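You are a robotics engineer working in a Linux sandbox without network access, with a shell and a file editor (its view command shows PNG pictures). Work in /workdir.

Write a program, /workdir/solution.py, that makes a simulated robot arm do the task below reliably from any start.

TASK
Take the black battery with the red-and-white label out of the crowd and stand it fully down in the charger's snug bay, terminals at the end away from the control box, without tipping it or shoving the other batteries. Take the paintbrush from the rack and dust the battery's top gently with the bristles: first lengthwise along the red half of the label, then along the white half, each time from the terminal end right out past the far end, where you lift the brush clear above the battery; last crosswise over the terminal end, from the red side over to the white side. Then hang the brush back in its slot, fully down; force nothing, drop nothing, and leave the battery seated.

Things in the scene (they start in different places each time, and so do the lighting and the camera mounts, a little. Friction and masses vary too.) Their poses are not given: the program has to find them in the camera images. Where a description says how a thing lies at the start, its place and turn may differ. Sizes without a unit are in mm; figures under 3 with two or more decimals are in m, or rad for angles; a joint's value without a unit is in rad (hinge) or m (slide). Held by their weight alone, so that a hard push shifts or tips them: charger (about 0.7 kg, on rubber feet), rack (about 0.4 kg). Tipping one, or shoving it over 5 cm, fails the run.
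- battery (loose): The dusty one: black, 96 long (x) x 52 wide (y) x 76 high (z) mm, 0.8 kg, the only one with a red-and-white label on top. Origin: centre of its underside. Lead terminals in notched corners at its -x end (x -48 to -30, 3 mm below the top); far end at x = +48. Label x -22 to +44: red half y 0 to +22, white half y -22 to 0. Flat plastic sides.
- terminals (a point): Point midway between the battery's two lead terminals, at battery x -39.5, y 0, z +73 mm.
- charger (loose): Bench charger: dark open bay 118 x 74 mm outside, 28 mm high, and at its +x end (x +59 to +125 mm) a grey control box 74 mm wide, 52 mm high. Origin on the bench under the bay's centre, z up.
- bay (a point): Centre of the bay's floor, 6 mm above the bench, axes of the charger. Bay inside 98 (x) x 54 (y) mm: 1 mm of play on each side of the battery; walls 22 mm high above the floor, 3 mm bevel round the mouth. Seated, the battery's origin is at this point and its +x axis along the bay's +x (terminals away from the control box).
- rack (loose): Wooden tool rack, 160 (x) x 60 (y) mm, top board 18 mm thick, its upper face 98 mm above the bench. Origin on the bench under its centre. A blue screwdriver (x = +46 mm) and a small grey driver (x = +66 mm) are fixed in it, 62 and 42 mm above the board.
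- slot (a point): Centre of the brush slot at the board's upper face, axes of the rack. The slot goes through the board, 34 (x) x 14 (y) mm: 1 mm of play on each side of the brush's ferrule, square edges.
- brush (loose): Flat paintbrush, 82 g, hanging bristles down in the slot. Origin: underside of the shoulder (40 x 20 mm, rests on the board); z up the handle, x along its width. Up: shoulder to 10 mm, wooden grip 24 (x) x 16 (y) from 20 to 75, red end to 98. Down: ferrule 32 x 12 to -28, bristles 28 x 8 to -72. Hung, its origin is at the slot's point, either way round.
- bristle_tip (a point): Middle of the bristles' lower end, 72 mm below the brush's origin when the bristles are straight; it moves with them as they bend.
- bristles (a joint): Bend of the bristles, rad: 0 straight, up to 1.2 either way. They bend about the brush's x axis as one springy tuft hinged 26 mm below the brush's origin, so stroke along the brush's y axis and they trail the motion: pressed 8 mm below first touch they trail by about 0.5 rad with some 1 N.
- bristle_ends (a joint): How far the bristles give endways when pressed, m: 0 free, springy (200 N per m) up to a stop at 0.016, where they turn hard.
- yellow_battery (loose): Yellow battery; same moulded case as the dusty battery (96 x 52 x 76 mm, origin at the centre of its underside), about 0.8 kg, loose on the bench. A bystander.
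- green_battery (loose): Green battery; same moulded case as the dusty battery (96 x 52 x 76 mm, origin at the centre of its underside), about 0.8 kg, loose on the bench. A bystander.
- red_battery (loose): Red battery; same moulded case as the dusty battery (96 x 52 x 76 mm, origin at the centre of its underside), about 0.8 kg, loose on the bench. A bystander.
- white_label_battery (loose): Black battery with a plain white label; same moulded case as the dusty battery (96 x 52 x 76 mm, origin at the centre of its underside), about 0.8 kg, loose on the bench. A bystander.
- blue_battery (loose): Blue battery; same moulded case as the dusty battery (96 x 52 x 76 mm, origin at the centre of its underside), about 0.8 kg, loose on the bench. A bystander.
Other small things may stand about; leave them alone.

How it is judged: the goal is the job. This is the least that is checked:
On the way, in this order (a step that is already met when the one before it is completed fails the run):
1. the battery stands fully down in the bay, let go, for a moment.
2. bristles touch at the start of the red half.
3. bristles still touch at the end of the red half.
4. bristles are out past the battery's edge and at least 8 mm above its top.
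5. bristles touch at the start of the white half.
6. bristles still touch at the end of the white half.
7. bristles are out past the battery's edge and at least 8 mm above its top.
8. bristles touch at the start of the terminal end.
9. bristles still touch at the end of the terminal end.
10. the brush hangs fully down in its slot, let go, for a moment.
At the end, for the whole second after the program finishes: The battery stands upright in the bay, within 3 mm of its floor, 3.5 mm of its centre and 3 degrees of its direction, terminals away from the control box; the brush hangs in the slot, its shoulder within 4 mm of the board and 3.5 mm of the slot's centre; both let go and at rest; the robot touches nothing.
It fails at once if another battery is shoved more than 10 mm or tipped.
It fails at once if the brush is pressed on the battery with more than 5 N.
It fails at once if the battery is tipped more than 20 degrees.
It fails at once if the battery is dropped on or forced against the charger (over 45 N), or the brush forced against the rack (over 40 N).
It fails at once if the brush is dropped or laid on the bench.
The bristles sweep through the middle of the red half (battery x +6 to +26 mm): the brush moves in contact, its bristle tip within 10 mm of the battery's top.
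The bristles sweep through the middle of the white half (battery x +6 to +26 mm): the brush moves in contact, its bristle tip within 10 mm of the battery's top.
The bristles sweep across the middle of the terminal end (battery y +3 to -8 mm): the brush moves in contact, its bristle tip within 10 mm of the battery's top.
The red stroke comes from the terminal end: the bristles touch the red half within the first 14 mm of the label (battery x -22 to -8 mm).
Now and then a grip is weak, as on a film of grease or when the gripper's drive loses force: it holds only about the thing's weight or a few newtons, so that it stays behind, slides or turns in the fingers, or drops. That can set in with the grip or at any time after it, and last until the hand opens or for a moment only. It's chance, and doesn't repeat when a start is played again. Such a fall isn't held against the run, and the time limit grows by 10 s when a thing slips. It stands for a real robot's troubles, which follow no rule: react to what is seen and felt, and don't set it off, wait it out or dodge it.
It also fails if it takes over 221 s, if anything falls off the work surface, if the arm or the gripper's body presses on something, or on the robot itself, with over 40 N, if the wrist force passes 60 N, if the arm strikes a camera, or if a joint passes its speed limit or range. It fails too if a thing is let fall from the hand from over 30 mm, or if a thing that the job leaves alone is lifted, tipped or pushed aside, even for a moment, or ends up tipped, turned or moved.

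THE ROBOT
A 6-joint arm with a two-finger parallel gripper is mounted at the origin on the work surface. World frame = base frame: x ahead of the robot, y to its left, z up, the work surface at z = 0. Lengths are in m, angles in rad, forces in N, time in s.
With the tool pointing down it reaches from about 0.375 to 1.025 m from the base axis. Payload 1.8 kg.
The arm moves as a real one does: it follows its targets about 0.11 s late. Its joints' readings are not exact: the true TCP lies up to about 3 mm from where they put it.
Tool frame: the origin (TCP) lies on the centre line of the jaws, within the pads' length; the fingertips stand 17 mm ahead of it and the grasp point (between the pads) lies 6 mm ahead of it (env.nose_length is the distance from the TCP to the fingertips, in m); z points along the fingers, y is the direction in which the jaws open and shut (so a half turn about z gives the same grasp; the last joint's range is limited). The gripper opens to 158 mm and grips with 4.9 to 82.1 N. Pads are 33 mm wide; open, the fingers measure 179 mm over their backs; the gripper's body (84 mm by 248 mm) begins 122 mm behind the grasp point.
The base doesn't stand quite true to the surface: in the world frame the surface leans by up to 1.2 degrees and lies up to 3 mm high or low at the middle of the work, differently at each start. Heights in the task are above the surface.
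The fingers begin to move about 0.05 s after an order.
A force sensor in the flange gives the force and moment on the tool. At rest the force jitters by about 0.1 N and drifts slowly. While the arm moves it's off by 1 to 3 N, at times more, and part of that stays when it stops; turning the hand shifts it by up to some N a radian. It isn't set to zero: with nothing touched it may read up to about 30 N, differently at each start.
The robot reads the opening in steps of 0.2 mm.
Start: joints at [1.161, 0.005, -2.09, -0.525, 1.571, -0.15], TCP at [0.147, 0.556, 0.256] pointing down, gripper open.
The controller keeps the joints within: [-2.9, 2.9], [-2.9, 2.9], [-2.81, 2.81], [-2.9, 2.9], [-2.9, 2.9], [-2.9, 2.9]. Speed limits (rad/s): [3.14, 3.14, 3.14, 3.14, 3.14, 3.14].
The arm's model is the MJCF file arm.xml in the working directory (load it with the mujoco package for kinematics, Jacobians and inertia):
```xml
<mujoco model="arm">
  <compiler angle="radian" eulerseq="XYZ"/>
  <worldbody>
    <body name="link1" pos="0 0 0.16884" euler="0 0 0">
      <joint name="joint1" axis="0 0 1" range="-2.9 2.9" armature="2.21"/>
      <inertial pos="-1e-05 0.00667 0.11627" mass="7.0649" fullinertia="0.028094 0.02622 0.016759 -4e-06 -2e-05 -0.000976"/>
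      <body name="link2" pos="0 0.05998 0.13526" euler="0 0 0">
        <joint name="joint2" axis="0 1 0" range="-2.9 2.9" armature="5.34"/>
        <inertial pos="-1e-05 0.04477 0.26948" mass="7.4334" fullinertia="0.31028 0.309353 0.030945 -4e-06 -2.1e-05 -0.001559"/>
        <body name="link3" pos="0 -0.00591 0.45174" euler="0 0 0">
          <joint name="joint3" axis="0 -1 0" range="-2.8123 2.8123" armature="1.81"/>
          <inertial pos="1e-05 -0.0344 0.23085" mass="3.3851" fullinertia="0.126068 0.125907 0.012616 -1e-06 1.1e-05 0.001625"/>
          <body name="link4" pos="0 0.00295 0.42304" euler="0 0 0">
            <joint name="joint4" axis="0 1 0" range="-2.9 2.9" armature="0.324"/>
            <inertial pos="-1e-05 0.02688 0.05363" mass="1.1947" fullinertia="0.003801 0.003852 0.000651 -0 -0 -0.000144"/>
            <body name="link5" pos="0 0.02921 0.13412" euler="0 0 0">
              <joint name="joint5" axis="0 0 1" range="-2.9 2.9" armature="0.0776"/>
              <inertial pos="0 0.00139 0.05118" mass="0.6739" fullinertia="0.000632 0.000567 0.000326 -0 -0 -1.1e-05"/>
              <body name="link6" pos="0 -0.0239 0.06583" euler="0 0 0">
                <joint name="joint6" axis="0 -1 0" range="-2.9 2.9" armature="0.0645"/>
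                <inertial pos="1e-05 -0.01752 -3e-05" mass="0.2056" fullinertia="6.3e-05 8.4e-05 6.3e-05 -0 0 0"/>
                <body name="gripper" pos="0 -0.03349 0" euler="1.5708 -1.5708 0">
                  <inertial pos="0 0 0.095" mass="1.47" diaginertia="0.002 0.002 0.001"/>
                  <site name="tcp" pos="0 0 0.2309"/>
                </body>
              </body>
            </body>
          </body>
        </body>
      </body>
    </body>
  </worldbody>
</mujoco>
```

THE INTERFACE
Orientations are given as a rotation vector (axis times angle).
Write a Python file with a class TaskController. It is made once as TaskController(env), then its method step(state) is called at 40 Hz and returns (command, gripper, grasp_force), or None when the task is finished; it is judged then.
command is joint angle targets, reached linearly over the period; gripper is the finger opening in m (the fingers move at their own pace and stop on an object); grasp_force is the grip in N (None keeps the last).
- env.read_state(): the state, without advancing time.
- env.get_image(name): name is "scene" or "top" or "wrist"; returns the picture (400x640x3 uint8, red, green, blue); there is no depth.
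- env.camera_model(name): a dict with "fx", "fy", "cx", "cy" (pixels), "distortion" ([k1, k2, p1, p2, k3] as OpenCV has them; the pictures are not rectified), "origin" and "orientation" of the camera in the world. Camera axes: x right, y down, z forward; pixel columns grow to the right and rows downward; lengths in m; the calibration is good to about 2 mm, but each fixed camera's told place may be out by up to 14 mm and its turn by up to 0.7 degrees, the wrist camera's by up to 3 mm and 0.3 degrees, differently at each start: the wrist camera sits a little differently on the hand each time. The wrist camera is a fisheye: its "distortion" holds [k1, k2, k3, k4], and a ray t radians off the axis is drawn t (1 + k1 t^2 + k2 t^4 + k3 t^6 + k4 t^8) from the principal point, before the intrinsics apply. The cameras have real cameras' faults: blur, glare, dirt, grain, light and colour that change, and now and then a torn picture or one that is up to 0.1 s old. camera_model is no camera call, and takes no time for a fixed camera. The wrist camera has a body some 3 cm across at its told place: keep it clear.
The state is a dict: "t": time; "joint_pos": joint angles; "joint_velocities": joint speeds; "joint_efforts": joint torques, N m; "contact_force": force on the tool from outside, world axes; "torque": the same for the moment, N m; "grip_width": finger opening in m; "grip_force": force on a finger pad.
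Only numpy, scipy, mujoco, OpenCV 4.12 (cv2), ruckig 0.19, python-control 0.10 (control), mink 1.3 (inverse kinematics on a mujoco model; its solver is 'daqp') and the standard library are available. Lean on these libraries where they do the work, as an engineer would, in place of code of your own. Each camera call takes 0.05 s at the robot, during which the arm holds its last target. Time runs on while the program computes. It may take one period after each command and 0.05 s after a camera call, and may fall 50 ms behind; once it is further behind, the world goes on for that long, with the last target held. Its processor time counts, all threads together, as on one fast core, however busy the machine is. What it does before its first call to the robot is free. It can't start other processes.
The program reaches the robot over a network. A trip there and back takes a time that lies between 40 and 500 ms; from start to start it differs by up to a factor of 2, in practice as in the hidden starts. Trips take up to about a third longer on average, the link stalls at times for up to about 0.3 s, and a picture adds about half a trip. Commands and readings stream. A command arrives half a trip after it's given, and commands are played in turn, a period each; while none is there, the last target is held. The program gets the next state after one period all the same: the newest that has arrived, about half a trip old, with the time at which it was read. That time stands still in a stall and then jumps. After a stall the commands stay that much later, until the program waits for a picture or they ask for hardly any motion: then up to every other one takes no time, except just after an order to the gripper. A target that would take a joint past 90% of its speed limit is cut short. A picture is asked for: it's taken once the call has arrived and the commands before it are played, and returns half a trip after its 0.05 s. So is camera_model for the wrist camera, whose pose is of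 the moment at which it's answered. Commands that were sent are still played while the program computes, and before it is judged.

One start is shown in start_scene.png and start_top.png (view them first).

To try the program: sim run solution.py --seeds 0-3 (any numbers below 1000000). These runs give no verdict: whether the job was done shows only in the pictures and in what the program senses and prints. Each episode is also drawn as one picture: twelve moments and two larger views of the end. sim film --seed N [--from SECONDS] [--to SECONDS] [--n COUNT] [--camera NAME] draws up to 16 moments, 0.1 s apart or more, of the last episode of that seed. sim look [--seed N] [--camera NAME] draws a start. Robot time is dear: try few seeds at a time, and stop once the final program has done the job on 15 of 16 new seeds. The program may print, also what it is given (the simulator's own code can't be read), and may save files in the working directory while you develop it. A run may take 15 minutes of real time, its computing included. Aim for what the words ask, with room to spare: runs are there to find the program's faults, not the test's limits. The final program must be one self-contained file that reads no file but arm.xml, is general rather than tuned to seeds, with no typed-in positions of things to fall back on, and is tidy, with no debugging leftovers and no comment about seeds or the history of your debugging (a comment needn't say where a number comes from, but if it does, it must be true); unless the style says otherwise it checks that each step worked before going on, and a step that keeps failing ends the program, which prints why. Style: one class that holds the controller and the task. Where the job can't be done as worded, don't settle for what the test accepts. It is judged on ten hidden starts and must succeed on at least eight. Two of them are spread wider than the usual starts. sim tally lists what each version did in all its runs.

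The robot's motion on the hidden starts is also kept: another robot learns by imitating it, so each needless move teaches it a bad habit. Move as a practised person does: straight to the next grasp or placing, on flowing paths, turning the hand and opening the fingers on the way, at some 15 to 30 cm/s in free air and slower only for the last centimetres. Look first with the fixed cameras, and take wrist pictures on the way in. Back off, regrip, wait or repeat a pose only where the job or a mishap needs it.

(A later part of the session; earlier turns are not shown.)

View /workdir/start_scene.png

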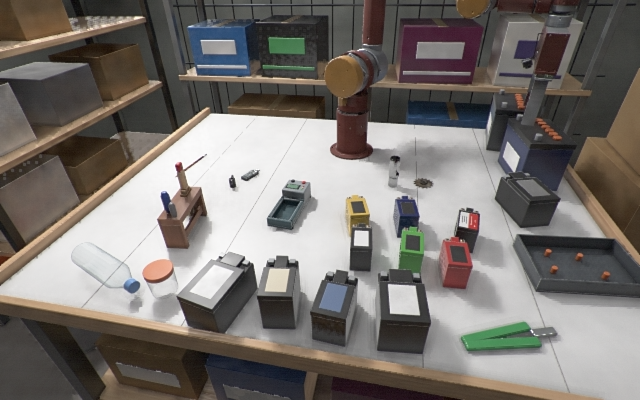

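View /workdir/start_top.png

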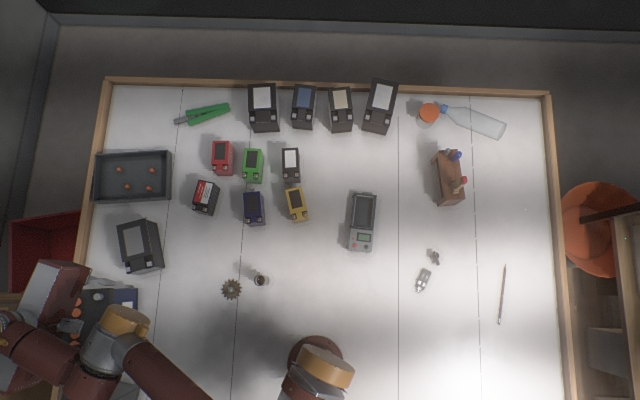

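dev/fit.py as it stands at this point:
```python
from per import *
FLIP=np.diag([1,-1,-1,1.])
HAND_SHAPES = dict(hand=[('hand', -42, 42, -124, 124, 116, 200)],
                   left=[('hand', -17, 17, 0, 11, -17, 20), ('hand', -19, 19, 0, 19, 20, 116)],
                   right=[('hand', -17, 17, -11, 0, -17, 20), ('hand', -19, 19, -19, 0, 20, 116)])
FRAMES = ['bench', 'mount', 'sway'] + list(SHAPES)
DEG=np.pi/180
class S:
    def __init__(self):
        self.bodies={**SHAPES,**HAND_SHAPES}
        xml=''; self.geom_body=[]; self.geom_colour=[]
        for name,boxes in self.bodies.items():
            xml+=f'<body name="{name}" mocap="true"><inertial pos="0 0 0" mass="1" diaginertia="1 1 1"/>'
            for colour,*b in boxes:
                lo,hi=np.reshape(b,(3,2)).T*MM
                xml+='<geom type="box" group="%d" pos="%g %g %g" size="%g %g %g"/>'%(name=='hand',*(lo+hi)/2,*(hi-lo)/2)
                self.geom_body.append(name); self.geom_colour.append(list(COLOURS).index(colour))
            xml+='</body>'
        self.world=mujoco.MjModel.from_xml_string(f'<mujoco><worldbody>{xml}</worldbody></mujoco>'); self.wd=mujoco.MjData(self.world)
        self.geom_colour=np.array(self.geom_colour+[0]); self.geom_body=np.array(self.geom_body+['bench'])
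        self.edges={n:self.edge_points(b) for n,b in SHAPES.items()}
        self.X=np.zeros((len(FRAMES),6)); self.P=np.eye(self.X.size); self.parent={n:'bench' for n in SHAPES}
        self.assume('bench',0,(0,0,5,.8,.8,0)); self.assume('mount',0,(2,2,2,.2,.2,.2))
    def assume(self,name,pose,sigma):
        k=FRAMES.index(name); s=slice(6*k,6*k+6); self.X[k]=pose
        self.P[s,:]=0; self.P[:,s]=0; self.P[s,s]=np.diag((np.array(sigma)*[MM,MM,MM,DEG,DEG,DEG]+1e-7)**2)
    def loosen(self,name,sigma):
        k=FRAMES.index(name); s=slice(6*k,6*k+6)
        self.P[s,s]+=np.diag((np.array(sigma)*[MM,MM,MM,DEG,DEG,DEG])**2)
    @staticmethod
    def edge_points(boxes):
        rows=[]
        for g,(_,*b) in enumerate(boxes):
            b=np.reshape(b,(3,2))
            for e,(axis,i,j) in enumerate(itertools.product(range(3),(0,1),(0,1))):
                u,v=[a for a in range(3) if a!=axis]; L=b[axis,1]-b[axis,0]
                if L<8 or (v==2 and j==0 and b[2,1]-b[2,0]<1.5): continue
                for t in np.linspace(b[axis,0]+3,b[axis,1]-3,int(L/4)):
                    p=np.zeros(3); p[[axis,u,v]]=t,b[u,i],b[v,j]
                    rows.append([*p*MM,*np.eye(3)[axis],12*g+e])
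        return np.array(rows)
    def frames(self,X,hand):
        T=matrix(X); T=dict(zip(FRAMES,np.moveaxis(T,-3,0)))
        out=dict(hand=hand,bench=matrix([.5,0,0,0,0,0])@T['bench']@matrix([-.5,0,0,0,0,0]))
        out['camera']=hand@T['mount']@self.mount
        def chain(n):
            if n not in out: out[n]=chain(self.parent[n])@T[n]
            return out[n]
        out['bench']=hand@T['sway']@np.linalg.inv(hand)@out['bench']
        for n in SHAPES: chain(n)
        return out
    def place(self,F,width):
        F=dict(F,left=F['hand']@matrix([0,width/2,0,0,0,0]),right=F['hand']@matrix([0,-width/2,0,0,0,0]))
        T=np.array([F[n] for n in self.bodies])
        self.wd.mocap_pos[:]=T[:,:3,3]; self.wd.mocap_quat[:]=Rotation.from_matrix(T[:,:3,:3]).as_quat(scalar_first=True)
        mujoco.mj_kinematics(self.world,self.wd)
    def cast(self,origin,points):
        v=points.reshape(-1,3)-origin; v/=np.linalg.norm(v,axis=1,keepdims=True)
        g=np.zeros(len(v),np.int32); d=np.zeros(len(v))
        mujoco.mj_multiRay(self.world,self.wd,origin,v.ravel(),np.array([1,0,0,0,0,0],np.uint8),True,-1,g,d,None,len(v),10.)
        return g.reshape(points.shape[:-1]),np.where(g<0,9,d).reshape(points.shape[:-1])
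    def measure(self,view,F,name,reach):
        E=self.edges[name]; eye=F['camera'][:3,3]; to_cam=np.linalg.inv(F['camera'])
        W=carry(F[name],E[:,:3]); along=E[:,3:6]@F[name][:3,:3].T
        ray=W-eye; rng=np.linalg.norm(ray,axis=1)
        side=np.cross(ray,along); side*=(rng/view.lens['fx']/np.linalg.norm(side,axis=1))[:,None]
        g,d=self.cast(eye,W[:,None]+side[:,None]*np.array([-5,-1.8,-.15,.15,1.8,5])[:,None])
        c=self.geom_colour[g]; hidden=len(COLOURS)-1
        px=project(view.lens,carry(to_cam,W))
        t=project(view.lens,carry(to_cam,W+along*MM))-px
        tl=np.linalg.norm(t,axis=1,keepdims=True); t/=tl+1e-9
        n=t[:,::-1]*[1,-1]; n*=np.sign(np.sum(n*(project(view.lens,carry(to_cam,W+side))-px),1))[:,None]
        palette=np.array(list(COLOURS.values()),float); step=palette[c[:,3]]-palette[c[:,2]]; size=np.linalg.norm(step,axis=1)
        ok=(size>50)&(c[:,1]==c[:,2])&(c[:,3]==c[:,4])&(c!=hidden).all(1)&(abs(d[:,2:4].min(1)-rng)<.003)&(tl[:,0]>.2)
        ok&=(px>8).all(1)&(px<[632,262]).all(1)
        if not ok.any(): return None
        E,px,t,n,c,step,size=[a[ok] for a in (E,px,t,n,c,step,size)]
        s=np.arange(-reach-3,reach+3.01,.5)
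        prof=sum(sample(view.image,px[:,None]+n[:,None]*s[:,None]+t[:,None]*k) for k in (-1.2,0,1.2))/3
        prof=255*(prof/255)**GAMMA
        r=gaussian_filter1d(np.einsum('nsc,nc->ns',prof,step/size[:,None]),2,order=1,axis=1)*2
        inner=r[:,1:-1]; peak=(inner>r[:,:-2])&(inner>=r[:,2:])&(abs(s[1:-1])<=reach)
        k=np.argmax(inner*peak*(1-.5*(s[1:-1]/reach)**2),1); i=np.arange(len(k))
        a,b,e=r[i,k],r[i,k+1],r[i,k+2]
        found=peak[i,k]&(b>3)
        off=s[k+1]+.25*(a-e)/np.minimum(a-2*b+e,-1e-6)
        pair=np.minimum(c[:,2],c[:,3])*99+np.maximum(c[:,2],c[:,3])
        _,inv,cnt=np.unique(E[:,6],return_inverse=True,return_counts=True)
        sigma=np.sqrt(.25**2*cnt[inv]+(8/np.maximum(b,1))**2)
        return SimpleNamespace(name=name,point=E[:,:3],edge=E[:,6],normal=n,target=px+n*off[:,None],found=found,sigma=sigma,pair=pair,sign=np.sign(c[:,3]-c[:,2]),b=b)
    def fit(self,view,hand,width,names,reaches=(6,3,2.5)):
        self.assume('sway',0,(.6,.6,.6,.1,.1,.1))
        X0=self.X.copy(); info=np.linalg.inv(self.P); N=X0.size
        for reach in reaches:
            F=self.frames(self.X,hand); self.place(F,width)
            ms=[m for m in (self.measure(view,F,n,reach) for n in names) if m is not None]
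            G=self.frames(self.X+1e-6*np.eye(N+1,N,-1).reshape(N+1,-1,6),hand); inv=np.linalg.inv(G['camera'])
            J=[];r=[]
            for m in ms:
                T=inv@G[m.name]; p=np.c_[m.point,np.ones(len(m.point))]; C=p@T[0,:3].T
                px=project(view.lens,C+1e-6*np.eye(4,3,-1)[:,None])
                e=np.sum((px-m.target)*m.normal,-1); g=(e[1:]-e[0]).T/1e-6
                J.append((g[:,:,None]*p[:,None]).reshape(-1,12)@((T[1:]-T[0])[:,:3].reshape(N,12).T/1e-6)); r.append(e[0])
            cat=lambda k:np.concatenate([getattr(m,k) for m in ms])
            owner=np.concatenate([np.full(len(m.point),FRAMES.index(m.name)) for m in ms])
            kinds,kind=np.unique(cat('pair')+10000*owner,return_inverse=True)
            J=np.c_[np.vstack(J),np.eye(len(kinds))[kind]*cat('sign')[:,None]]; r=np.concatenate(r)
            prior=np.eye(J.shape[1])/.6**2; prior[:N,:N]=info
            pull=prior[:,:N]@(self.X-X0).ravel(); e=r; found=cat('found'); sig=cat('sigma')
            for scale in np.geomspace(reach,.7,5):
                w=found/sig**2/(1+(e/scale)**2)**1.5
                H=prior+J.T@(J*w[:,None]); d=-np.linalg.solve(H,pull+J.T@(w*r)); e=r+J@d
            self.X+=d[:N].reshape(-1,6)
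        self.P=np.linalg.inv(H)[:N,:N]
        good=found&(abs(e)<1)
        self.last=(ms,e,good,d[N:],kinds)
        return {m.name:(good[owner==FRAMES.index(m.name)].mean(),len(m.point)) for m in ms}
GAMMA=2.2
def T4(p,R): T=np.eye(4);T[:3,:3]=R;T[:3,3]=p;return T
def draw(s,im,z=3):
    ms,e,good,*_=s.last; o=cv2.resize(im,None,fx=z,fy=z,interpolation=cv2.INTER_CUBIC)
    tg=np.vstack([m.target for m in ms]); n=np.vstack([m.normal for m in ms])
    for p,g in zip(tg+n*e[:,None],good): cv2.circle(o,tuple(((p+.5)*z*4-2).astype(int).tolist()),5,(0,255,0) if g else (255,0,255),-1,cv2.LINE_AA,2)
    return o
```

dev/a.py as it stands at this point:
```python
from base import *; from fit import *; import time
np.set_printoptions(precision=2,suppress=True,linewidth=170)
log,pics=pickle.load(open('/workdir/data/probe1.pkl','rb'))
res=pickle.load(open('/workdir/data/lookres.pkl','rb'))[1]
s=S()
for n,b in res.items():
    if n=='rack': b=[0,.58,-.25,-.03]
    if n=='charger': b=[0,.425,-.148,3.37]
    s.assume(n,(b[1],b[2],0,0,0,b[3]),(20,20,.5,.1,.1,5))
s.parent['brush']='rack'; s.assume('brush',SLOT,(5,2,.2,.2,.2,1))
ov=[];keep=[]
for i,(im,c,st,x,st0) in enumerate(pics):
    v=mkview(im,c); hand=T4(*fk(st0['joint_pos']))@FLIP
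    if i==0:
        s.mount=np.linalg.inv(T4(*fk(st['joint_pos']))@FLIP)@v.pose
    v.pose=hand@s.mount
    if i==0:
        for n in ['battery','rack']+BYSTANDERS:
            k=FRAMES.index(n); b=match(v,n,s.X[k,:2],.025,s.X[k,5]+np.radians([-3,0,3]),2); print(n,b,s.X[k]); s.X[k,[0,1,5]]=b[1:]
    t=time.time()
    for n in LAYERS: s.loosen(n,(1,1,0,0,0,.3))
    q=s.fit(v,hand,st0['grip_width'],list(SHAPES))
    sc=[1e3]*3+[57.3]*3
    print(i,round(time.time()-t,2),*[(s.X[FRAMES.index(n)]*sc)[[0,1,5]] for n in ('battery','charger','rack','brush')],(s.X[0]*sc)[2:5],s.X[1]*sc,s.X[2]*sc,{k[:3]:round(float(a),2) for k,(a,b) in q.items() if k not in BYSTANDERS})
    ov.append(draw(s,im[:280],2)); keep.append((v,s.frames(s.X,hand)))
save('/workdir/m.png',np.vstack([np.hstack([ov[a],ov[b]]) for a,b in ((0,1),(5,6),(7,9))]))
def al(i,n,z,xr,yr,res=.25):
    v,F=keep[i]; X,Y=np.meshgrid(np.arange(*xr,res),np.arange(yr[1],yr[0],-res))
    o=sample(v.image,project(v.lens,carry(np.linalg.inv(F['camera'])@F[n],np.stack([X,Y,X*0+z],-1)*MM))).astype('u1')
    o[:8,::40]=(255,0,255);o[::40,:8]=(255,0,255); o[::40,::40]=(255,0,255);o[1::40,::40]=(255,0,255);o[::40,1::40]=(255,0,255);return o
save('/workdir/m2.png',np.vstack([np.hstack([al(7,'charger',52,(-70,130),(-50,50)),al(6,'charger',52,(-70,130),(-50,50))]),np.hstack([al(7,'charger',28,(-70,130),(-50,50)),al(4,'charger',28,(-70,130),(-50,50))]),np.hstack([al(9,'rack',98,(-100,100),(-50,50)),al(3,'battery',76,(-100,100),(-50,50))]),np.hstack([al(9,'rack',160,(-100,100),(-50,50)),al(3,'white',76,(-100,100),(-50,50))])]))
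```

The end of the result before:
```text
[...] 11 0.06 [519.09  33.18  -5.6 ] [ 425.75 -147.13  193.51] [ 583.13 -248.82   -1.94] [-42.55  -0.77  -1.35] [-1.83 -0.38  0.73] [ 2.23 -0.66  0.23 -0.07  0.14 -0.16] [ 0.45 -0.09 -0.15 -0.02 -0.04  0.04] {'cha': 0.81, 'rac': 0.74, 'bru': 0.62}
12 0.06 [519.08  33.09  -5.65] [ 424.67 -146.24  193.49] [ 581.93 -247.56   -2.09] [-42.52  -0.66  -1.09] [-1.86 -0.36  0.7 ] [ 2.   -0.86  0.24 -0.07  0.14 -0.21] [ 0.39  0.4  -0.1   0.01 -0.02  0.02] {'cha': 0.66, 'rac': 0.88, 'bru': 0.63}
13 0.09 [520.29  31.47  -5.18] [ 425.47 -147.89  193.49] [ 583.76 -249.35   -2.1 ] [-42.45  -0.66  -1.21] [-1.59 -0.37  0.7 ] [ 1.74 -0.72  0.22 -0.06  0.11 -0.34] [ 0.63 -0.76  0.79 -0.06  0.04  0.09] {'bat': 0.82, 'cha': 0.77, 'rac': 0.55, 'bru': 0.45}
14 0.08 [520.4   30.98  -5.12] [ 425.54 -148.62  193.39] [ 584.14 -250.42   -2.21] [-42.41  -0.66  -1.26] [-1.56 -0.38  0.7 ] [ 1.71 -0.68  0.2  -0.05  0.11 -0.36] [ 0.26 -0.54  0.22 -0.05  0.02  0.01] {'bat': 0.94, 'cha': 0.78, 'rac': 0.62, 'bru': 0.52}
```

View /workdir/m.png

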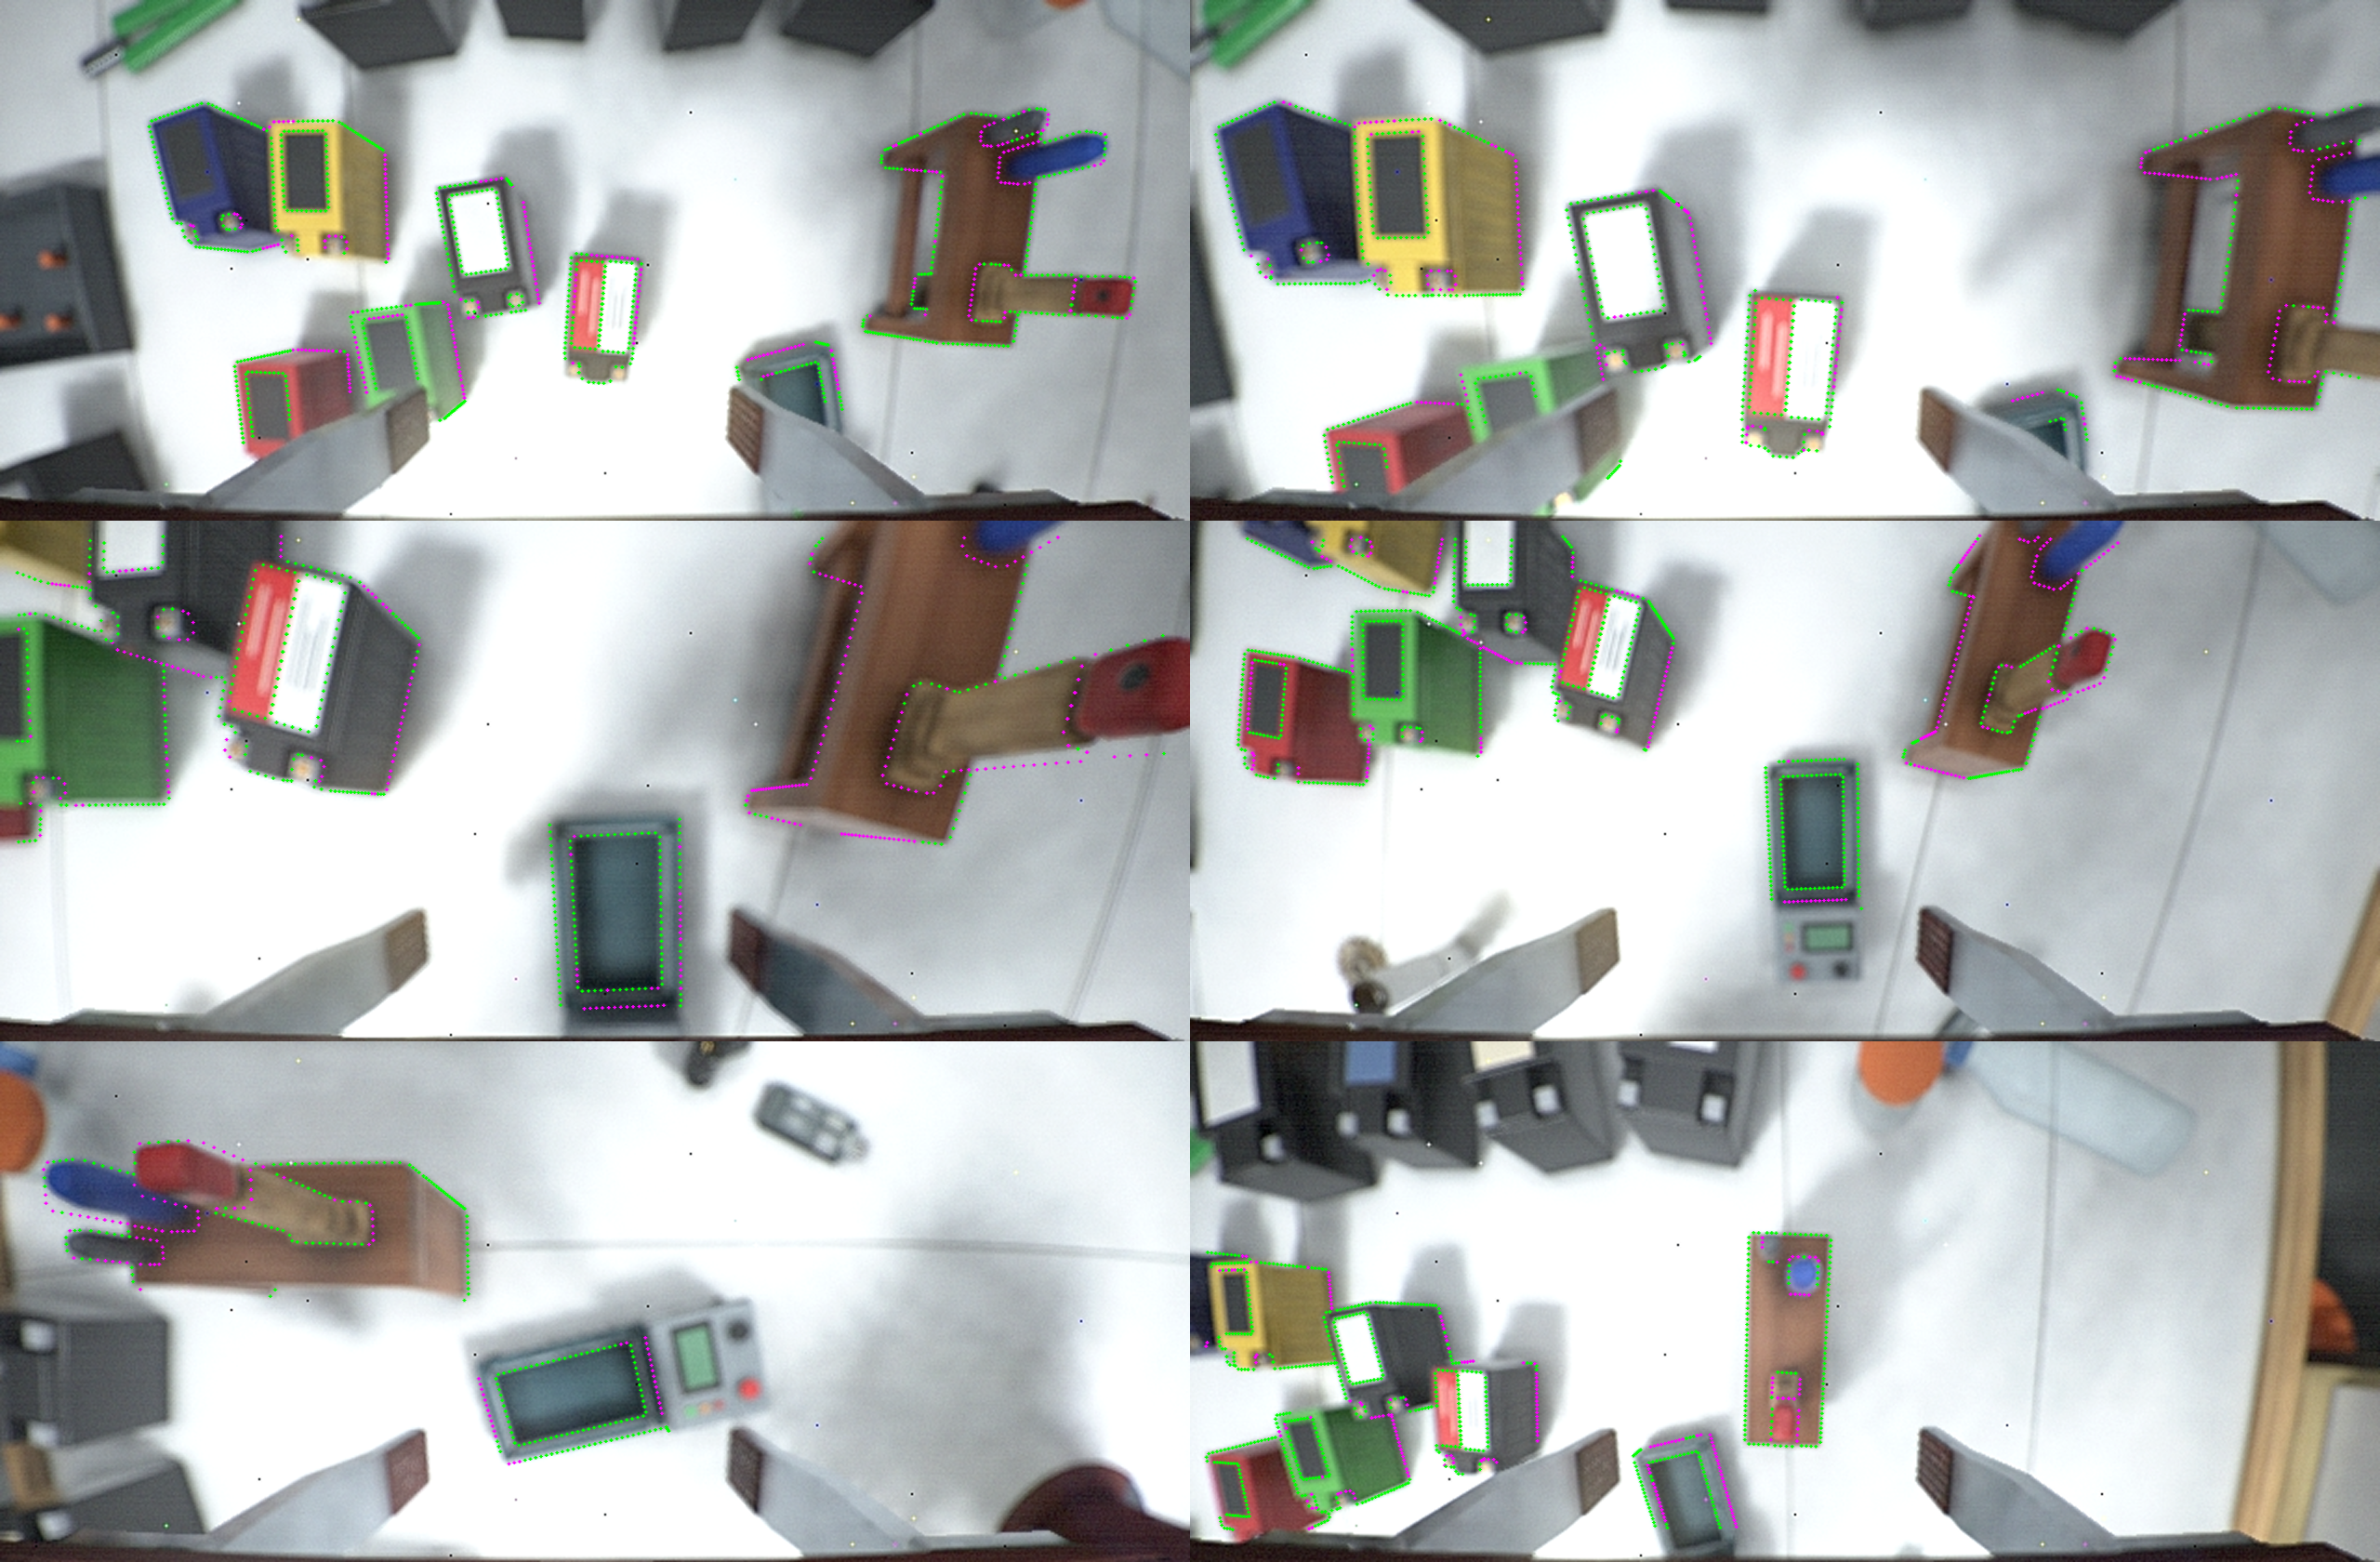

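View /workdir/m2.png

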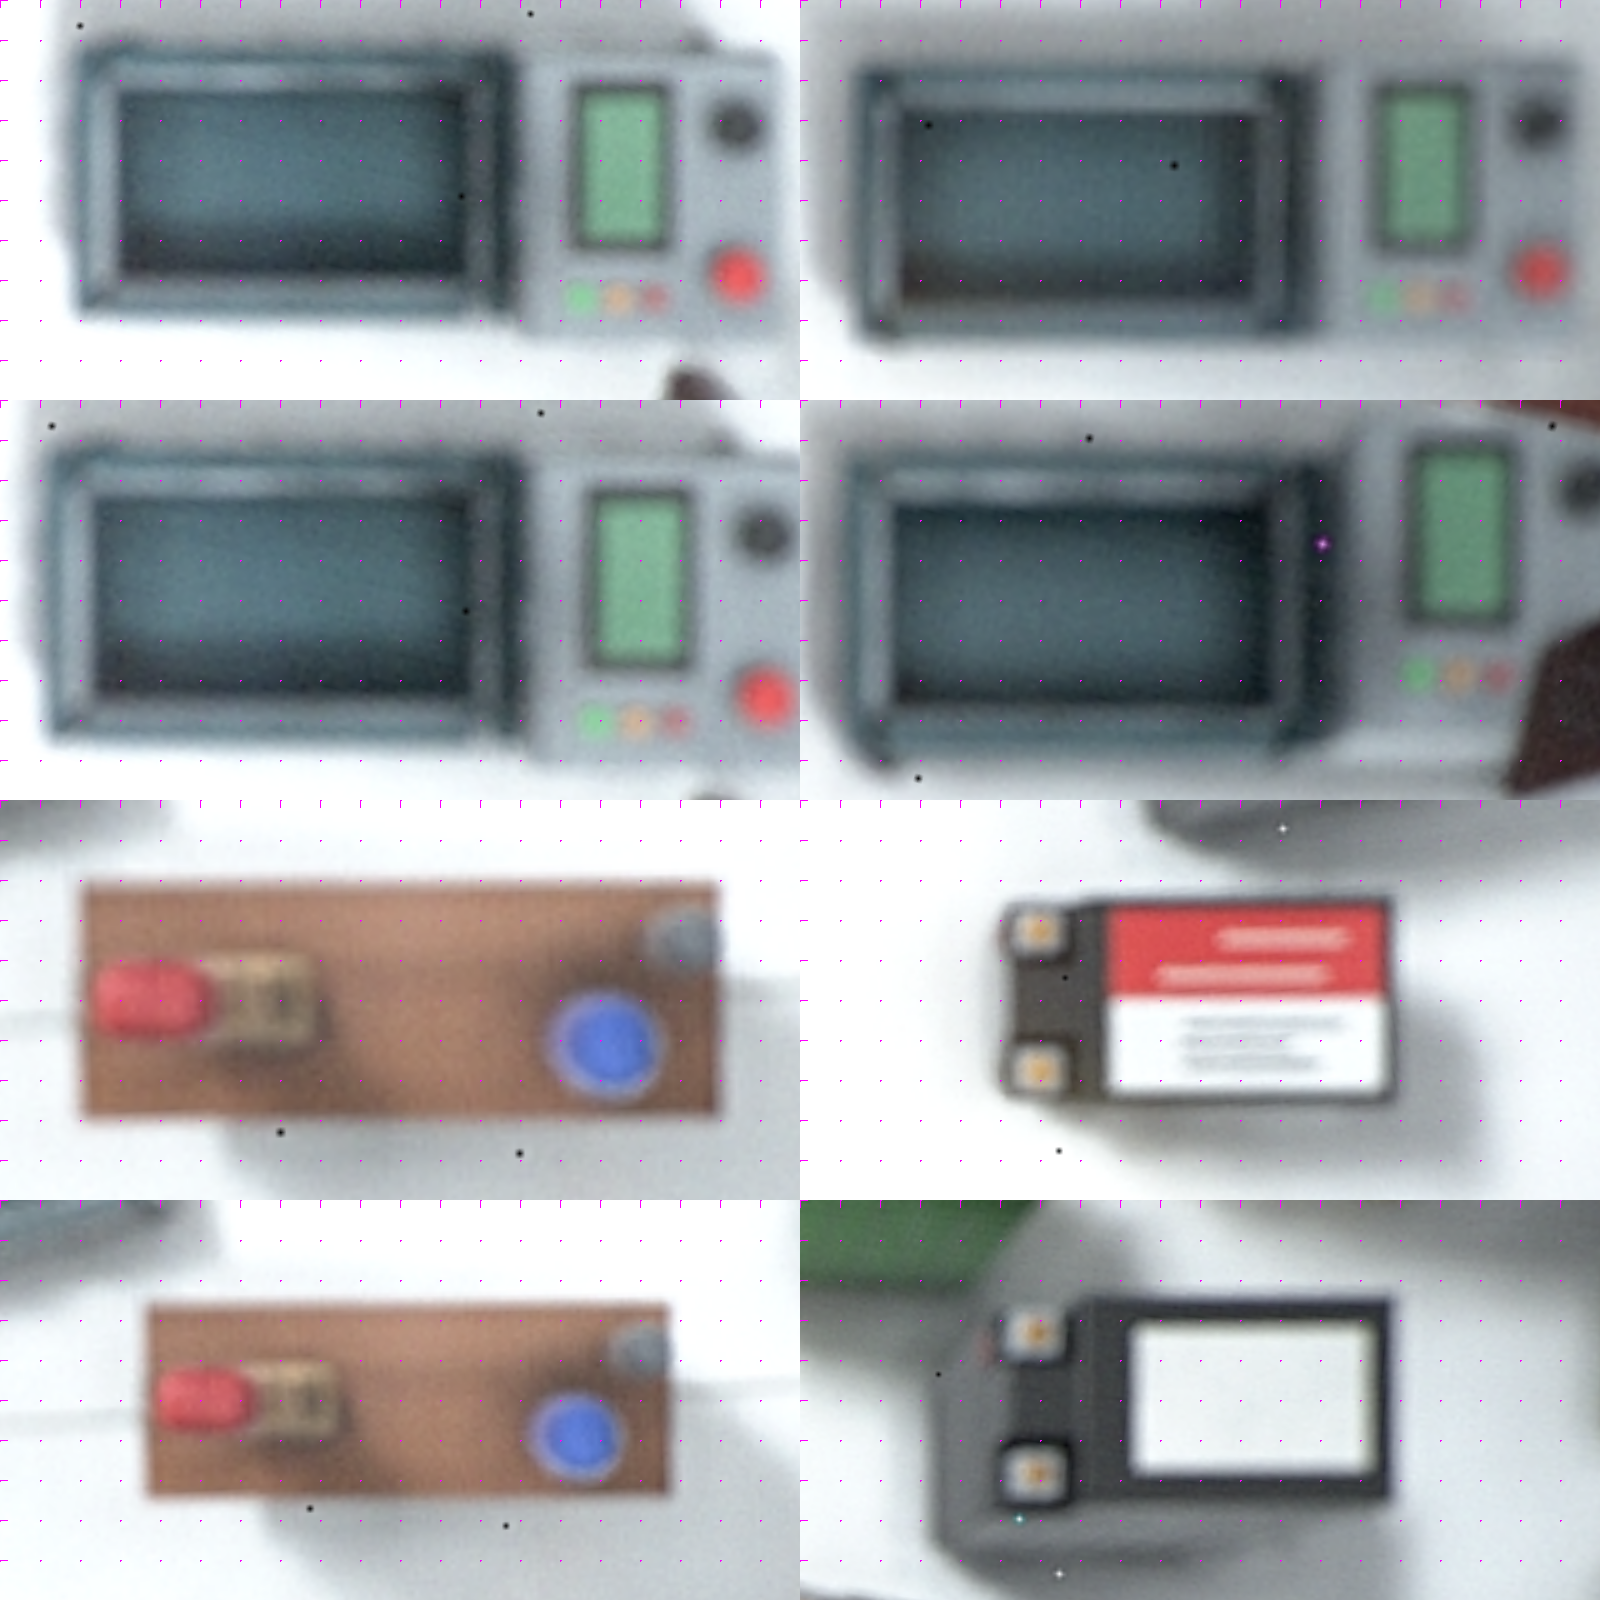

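```bash
cd /workdir; python - <<'E'
s=open('dev/fit.py').read()
i=s.index("        xml='';"); j=s.index("        self.world=")
s=s[:i]+"""        xml=''; self.geom_body=[]; self.geom_colour=[]; self.centre=[]
        for name,boxes in self.bodies.items():
            for colour,*b in boxes:
                lo,hi=np.reshape(b,(3,2)).T*MM
                xml+='<body mocap="true"><geom type="box" group="%d" size="%g %g %g"/></body>'%(name=='hand',*(hi-lo)/2)
                self.centre.append(matrix([*(lo+hi)/2,0,0,0]))
                self.geom_body.append(name); self.geom_colour.append(list(COLOURS).index(colour))
        self.centre=np.array(self.centre)
"""+s[j:]
s=s.replace("T=np.array([F[n] for n in self.bodies])","T=np.array([F[n] for n in self.geom_body[:-1]])@self.centre")
s=s.replace("        return g.reshape(points","""        if CHECK:
            h=np.zeros(1,np.int32); d2=np.array([mujoco.mj_ray(self.world,self.wd,origin,a,np.array([1,0,0,0,0,0],np.uint8),1,-1,h) for a in v]); 
            if (abs(d2-d)>1e-6).any(): print('MISMATCH',(abs(d2-d)>1e-6).mean())
        return g.reshape(points""")
s=s.replace("GAMMA=2.2","import os\nGAMMA=float(os.environ.get('G',2.2)); CHECK=int(os.environ.get('C',0))")
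open('dev/fit.py','w').write(s)
s=open('dev/a.py').read()
s=s.replace("    ov.append(","""    ms,e,good,bias,kinds=s.last; k=0; allr+=list(np.minimum(abs(e),2))
    for m in ms:
        ee=e[k:k+len(m.point)]; k+=len(m.point)
        if m.name==os.environ.get('N'):
            F=s.frames(s.X,hand); print('    eye',(np.linalg.inv(F[m.name])@F['camera'])[:3,3]*1e3,{(list(COLOURS)[a%10000//99],list(COLOURS)[a%10000%99]):round(float(b),1) for a,b in zip(kinds,bias) if FRAMES[a//10000]==m.name})
            print('     ',*[f'{int(a)//12}.{int(a)%12}:{np.median((ee*m.sign)[m.edge==a]):.1f}' for a in np.unique(m.edge) if (m.edge==a).sum()>3])
    ov.append(""").replace("ov=[];","allr=[];ov=[];")+"print('mean',np.mean(allr))\n"
open('dev/a.py','w').write(s)
E
C=1 python dev/a.py | grep -c MISM; for g in 0.5 1 1.5 2.2; do G=$g python dev/a.py | tail -2; done; G=1.5 N=charger python dev/a.py | tail -n +8 | cut -c1-260
```

```text
0
14 0.11 [521.07  30.67  -5.17] [ 425.67 -148.86  193.4 ] [ 584.71 -252.23   -2.33] [-42.72  -2.25  -0.63] [-3.95 -0.95  0.61] [ 1.96 -0.34  0.49 -0.13  0.02 -0.37] [ 0.23 -0.81 -0.01 -0.09  0.    0.02] {'bat': 0.95, 'cha': 0.82, 'rac': 0.63, 'bru': 0.61}
mean 0.7132263400421062
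14 0.11 [520.74  30.51  -5.17] [ 425.92 -148.59  193.46] [ 584.58 -251.94   -2.32] [-42.83  -1.9   -0.55] [-3.02 -0.91  0.74] [ 1.87 -0.43  0.39 -0.14  0.05 -0.36] [ 0.23 -0.71 -0.05 -0.05  0.02  0.01] {'bat': 0.95, 'cha': 0.82, 'rac': 0.63, 'bru': 0.61}
mean 0.6906144746386097
14 0.1 [520.51  30.67  -5.1 ] [ 425.76 -148.37  193.52] [ 584.42 -251.34   -2.21] [-42.75  -1.27  -0.67] [-2.19 -0.72  0.74] [ 1.63 -0.46  0.29 -0.15  0.04 -0.35] [ 0.2  -0.61 -0.   -0.06  0.03  0.02] {'bat': 0.94, 'cha': 0.81, 'rac': 0.61, 'bru': 0.63}
mean 0.6850890416540469
14 0.11 [520.27  30.78  -5.1 ] [ 426.12 -148.16  193.57] [ 584.05 -250.49   -2.23] [-42.4   -0.69  -1.27] [-1.12 -0.45  0.76] [ 1.61 -0.68  0.13 -0.08  0.11 -0.35] [ 0.26 -0.45  0.1  -0.04  0.02 -0.  ] {'bat': 0.94, 'cha': 0.77, 'rac': 0.61, 'bru': 0.52}
mean 0.6893506054733047
0 0.14 [518.62  31.67  -4.6 ] [ 425.77 -151.06  194.79] [ 585.13 -251.24   -1.62] [-42.95  -1.39   0.01] [-4.47 -0.47  0.84] [ 0.05 -0.17  0.71  0.02 -0.06 -0.  ] [-0.    0.02 -0.06 -0.    0.01  0.  ] {'bat': 0.76, 'cha': 0.68, 'rac': 0.64, 'bru': 0.72}
    eye [-158.57 -149.08  418.32] {('bench', 'teal'): -1.0, ('teal', 'pit'): 0.5}
      0.3:0.4 0.9:0.1 1.0:-0.0 2.4:2.4 5.3:-0.1 5.5:-0.1
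1 0.11 [517.45  31.56  -4.74] [ 424.46 -151.18  195.11] [ 583.25 -250.42   -1.8 ] [-42.7   -1.43   0.02] [-3.77 -0.43  0.96] [ 0.15 -0.12  0.59  0.02  0.08 -0.01] [-0.94  0.02  0.43  0.02  0.02  0.03] {'bat': 0.79, 'cha': 0.67, 'rac': 0.66, 'bru': 0.52}
    eye [-184.81 -139.97  327.34] {('bench', 'teal'): -0.9, ('teal', 'pit'): 0.9}
      0.3:0.3 0.9:0.1 2.4:1.8
2 0.09 [520.35  30.8   -4.68] [ 427.49 -152.01  195.11] [ 586.27 -251.26   -1.79] [-42.7   -1.39   0.02] [-3.64 -0.28  0.8 ] [ 2.68 -1.22  0.57  0.14 -0.06 -0.01] [-0.18 -0.07  0.07 -0.04  0.    0.02] {'bat': 0.81}
3 0.09 [519.89  31.7   -5.01] [ 426.68 -149.49  194.55] [ 585.76 -250.8    -1.84] [-42.66  -1.36   0.03] [-3.2  -0.41  0.82] [ 2.32 -0.65  0.51  0.05 -0.08 -0.02] [ 0.53 -0.26  0.21  0.01  0.03 -0.04] {'bat': 0.92, 'cha': 0.59}
    eye [ -70.78 -164.51  325.68] {('bench', 'teal'): -0.3, ('teal', 'pit'): -0.0}
      1.0:0.5
4 0.09 [519.72  33.42  -5.26] [ 426.82 -148.26  194.04] [ 585.05 -250.69   -1.95] [-42.59  -1.34   0.04] [-2.57 -0.58  0.81] [ 2.02 -0.38  0.41 -0.04 -0.11 -0.1 ] [ 0.75  0.09  0.58 -0.01  0.04  0.05] {'bat': 0.7, 'cha': 0.66}
    eye [-18.73 -85.94 322.49] {('bench', 'teal'): -0.8, ('bench', 'grey'): -0.1, ('dark', 'grey'): 0.9, ('dark', 'display'): 0.9, ('teal', 'pit'): 0.6, ('teal', 'grey'): -1.0}
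      0.3:0.4 1.0:-1.2 1.10:0.3 2.5:1.5 3.7:1337424.3 5.1:0.0 5.3:-0.4 5.5:0.2 5.7:-0.2 6.0:-4.2 6.8:0.2 7.7:-0.7 8.1:0.4 8.5:-1.5 8.7:-0.1
5 0.11 [520.44  33.01  -5.31] [ 427.64 -147.73  193.74] [ 585.16 -249.33   -1.83] [-42.69  -2.1   -0.19] [-2.5  -0.56  0.75] [ 2.01 -0.75  0.38 -0.11 -0.06 -0.07] [ 0.36  0.37  0.31  0.1  -0.17 -0.02] {'bat': 0.74, 'cha': 0.81, 'rac': 0.26, 'bru': 0.42}
    eye [-62.74 -10.57 288.18] {('bench', 'teal'): -0.5, ('bench', 'grey'): 0.4, ('teal', 'pit'): 0.7, ('teal', 'grey'): 0.1}
      0.3:0.2 1.1:0.1 3.7:-1.4 5.1:-0.4 5.3:0.0 5.5:0.0 5.7:-0.1
6 0.11 [520.77  32.51  -5.27] [ 428.25 -148.83  193.71] [ 585.98 -248.82   -2.31] [-42.7   -2.07  -0.2 ] [-2.2  -0.7   0.84] [ 1.95 -0.97  0.33 -0.1   0.03 -0.04] [ 0.78  0.13  0.97 -0.04 -0.03 -0.07] {'bat': 0.78, 'cha': 0.86, 'rac': 0.41, 'bru': 0.56}
    eye [-20.02 -20.24 408.96] {('bench', 'teal'): -0.7, ('bench', 'grey'): 0.7, ('red', 'grey'): -0.1, ('dark', 'grey'): 0.4, ('dark', 'display'): 1.3, ('teal', 'pit'): 0.5, ('teal', 'grey'): 0.0}
      0.3:0.2 1.1:-0.4 2.5:0.8 3.7:9.6 5.1:0.1 5.3:-0.3 5.5:0.2 5.7:-0.4 6.1:0.0 6.3:1.6 6.7:-0.8 7.1:-0.8 7.3:-0.3 8.1:-0.2 8.3:0.1 8.5:-0.6
7 0.09 [520.5   32.99  -5.28] [ 427.52 -148.07  193.8 ] [ 585.37 -247.75   -2.14] [-42.76  -1.66  -0.58] [-2.18 -0.65  0.85] [ 2.   -0.59  0.31 -0.08  0.02 -0.06] [-0.3  -0.34 -0.23 -0.02  0.02  0.02] {'cha': 0.88, 'rac': 0.66, 'bru': 0.49}
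    eye [ 31.84  44.54 330.53] {('bench', 'teal'): -0.3, ('bench', 'grey'): 0.7, ('red', 'grey'): -0.1, ('dark', 'grey'): 0.5, ('dark', 'display'): 1.2, ('teal', 'pit'): 0.6, ('teal', 'grey'): 1.3}
      1.1:-0.1 2.5:2.2 3.7:-0.9 5.1:0.1 5.3:-0.4 5.5:0.3 5.7:-0.8 6.1:-0.4 6.7:-0.5 6.8:0.6 7.1:-0.2 7.3:-0.1 7.5:-0.0 7.7:-0.0 8.1:0.1 8.3:0.2 8.5:-0.3 8.7:-0.5
8 0.11 [520.37  32.64  -5.4 ] [ 427.33 -147.84  193.53] [ 584.36 -249.48   -2.37] [-42.76  -1.67  -0.8 ] [-2.26 -0.67  0.81] [ 2.2  -0.58  0.33 -0.08  0.03 -0.14] [-0.58 -0.1  -0.04  0.06 -0.05 -0.  ] {'bat': 0.88, 'cha': 0.84, 'rac': 0.75, 'bru': 0.41}
    eye [-69.65  82.86 440.69] {('bench', 'teal'): 0.1, ('bench', 'grey'): 0.7, ('dark', 'grey'): 0.1, ('dark', 'display'): 1.3, ('teal', 'pit'): 0.7, ('teal', 'grey'): -0.0}
      0.2:0.5 1.1:-0.1 3.7:5.7 5.1:0.2 5.3:-0.1 5.5:-0.1 5.7:-0.3 6.1:-0.2 6.2:3.6 6.8:0.1 8.5:-0.6
9 0.1 [519.31  33.29  -5.4 ] [ 426.89 -146.82  193.56] [ 584.4  -247.88   -2.46] [-42.74  -1.53  -0.57] [-2.2  -0.69  0.74] [ 2.22 -0.6   0.31 -0.12  0.02 -0.13] [-0.65  0.89  0.42  0.1  -0.05  0.14] {'bat': 0.75, 'cha': 0.69, 'rac': 0.88, 'bru': 0.41}
    eye [-138.95  140.    439.88] {('bench', 'teal'): 0.5, ('teal', 'pit'): 0.5}
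      0.2:2.6 1.1:-0.4 1.8:0.4 2.4:0.3 5.1:0.3 5.3:-0.2 5.5:-0.3
10 0.09 [519.15  33.3   -5.42] [ 426.93 -147.24  194.02] [ 583.04 -247.42   -2.67] [-42.75  -1.49  -0.57] [-2.32 -0.7   0.74] [ 2.13 -0.46  0.32 -0.15  0.04 -0.14] [ 0.02 -0.3  -0.57  0.03 -0.05  0.02] {'cha': 0.64, 'rac': 0.6, 'bru': 0.43}
    eye [-48.03 179.95 441.01] {('bench', 'teal'): 0.1, ('bench', 'grey'): 0.1, ('teal', 'pit'): 0.8}
      0.2:2.9 1.1:-0.1 2.5:4.2 5.1:0.3 5.3:-0.2 5.5:-0.4 6.2:2.3 6.7:-0.4 6.11:0.0
11 0.08 [519.02  33.18  -5.43] [ 425.82 -147.75  193.99] [ 583.14 -248.89   -2.32] [-42.77  -1.38  -0.75] [-2.31 -0.71  0.76] [ 2.08 -0.47  0.31 -0.15  0.06 -0.15] [ 0.46 -0.17  0.2  -0.04 -0.07  0.03] {'cha': 0.81, 'rac': 0.77, 'bru': 0.65}
    eye [-88.59 101.48 441.65] {('bench', 'teal'): 0.6, ('bench', 'grey'): 1.0, ('red', 'grey'): 0.0, ('dark', 'grey'): 0.0, ('teal', 'pit'): 0.7, ('teal', 'grey'): -1.3}
      0.2:0.1 1.1:-0.2 3.7:5.3 5.1:-0.0 5.3:-0.1 5.5:0.0 5.7:-0.1 6.1:-0.1 6.2:-1.5 6.7:-0.1 6.8:-0.0 6.11:-0.1
12 0.08 [518.99  33.07  -5.48] [ 425.05 -146.84  193.81] [ 581.82 -248.07   -2.2 ] [-42.74  -1.27  -0.53] [-2.29 -0.7   0.76] [ 1.91 -0.66  0.3  -0.15  0.07 -0.2 ] [ 0.31  0.37  0.07  0.02 -0.05  0.01] {'cha': 0.73, 'rac': 0.88, 'bru': 0.63}
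    eye [-98.21 136.24 440.88] {('bench', 'teal'): 0.5, ('bench', 'grey'): 0.9, ('red', 'grey'): 0.0, ('dark', 'grey'): 0.1, ('teal', 'pit'): 0.6, ('teal', 'grey'): -1.3}
      0.2:3.8 0.11:0.5 1.1:-0.2 3.7:4.2 5.1:0.2 5.3:0.1 5.5:-0.1 5.7:-0.2 6.1:-0.4 6.2:2.4 6.7:-0.1 6.8:0.1 6.9:0.5 6.11:0.0
13 0.12 [520.15  31.19  -5.2 ] [ 425.72 -147.74  193.67] [ 584.1  -250.29   -2.08] [-42.75  -1.27  -0.62] [-2.19 -0.71  0.75] [ 1.66 -0.51  0.3  -0.15  0.05 -0.34] [ 0.64 -0.81  0.4  -0.07  0.07  0.1 ] {'bat': 0.79, 'cha': 0.79, 'rac': 0.6, 'bru': 0.47}
    eye [-178.28 -138.85  336.21] {('bench', 'teal'): -1.2, ('teal', 'pit'): 0.6}
      0.3:-0.0 0.9:0.6 1.0:0.1 2.4:2.2 5.1:-0.0 5.3:0.0 5.5:-0.3
14 0.12 [520.51  30.67  -5.1 ] [ 425.76 -148.37  193.52] [ 584.42 -251.34   -2.21] [-42.75  -1.27  -0.67] [-2.19 -0.72  0.74] [ 1.63 -0.46  0.29 -0.15  0.04 -0.35] [ 0.2  -0.61 -0.   -0.06  0.03  0.02] {'bat': 0.94, 'cha': 0.81, 'rac': 0.61, 'bru': 0.63}
    eye [-178.22 -140.26  334.37] {('bench', 'teal'): -1.1, ('teal', 'pit'): 0.4}
      0.3:0.1 0.9:1.4 1.0:0.0 2.4:2.7 5.1:0.1 5.3:-0.1 5.5:-0.2
mean 0.6850890416540469
```

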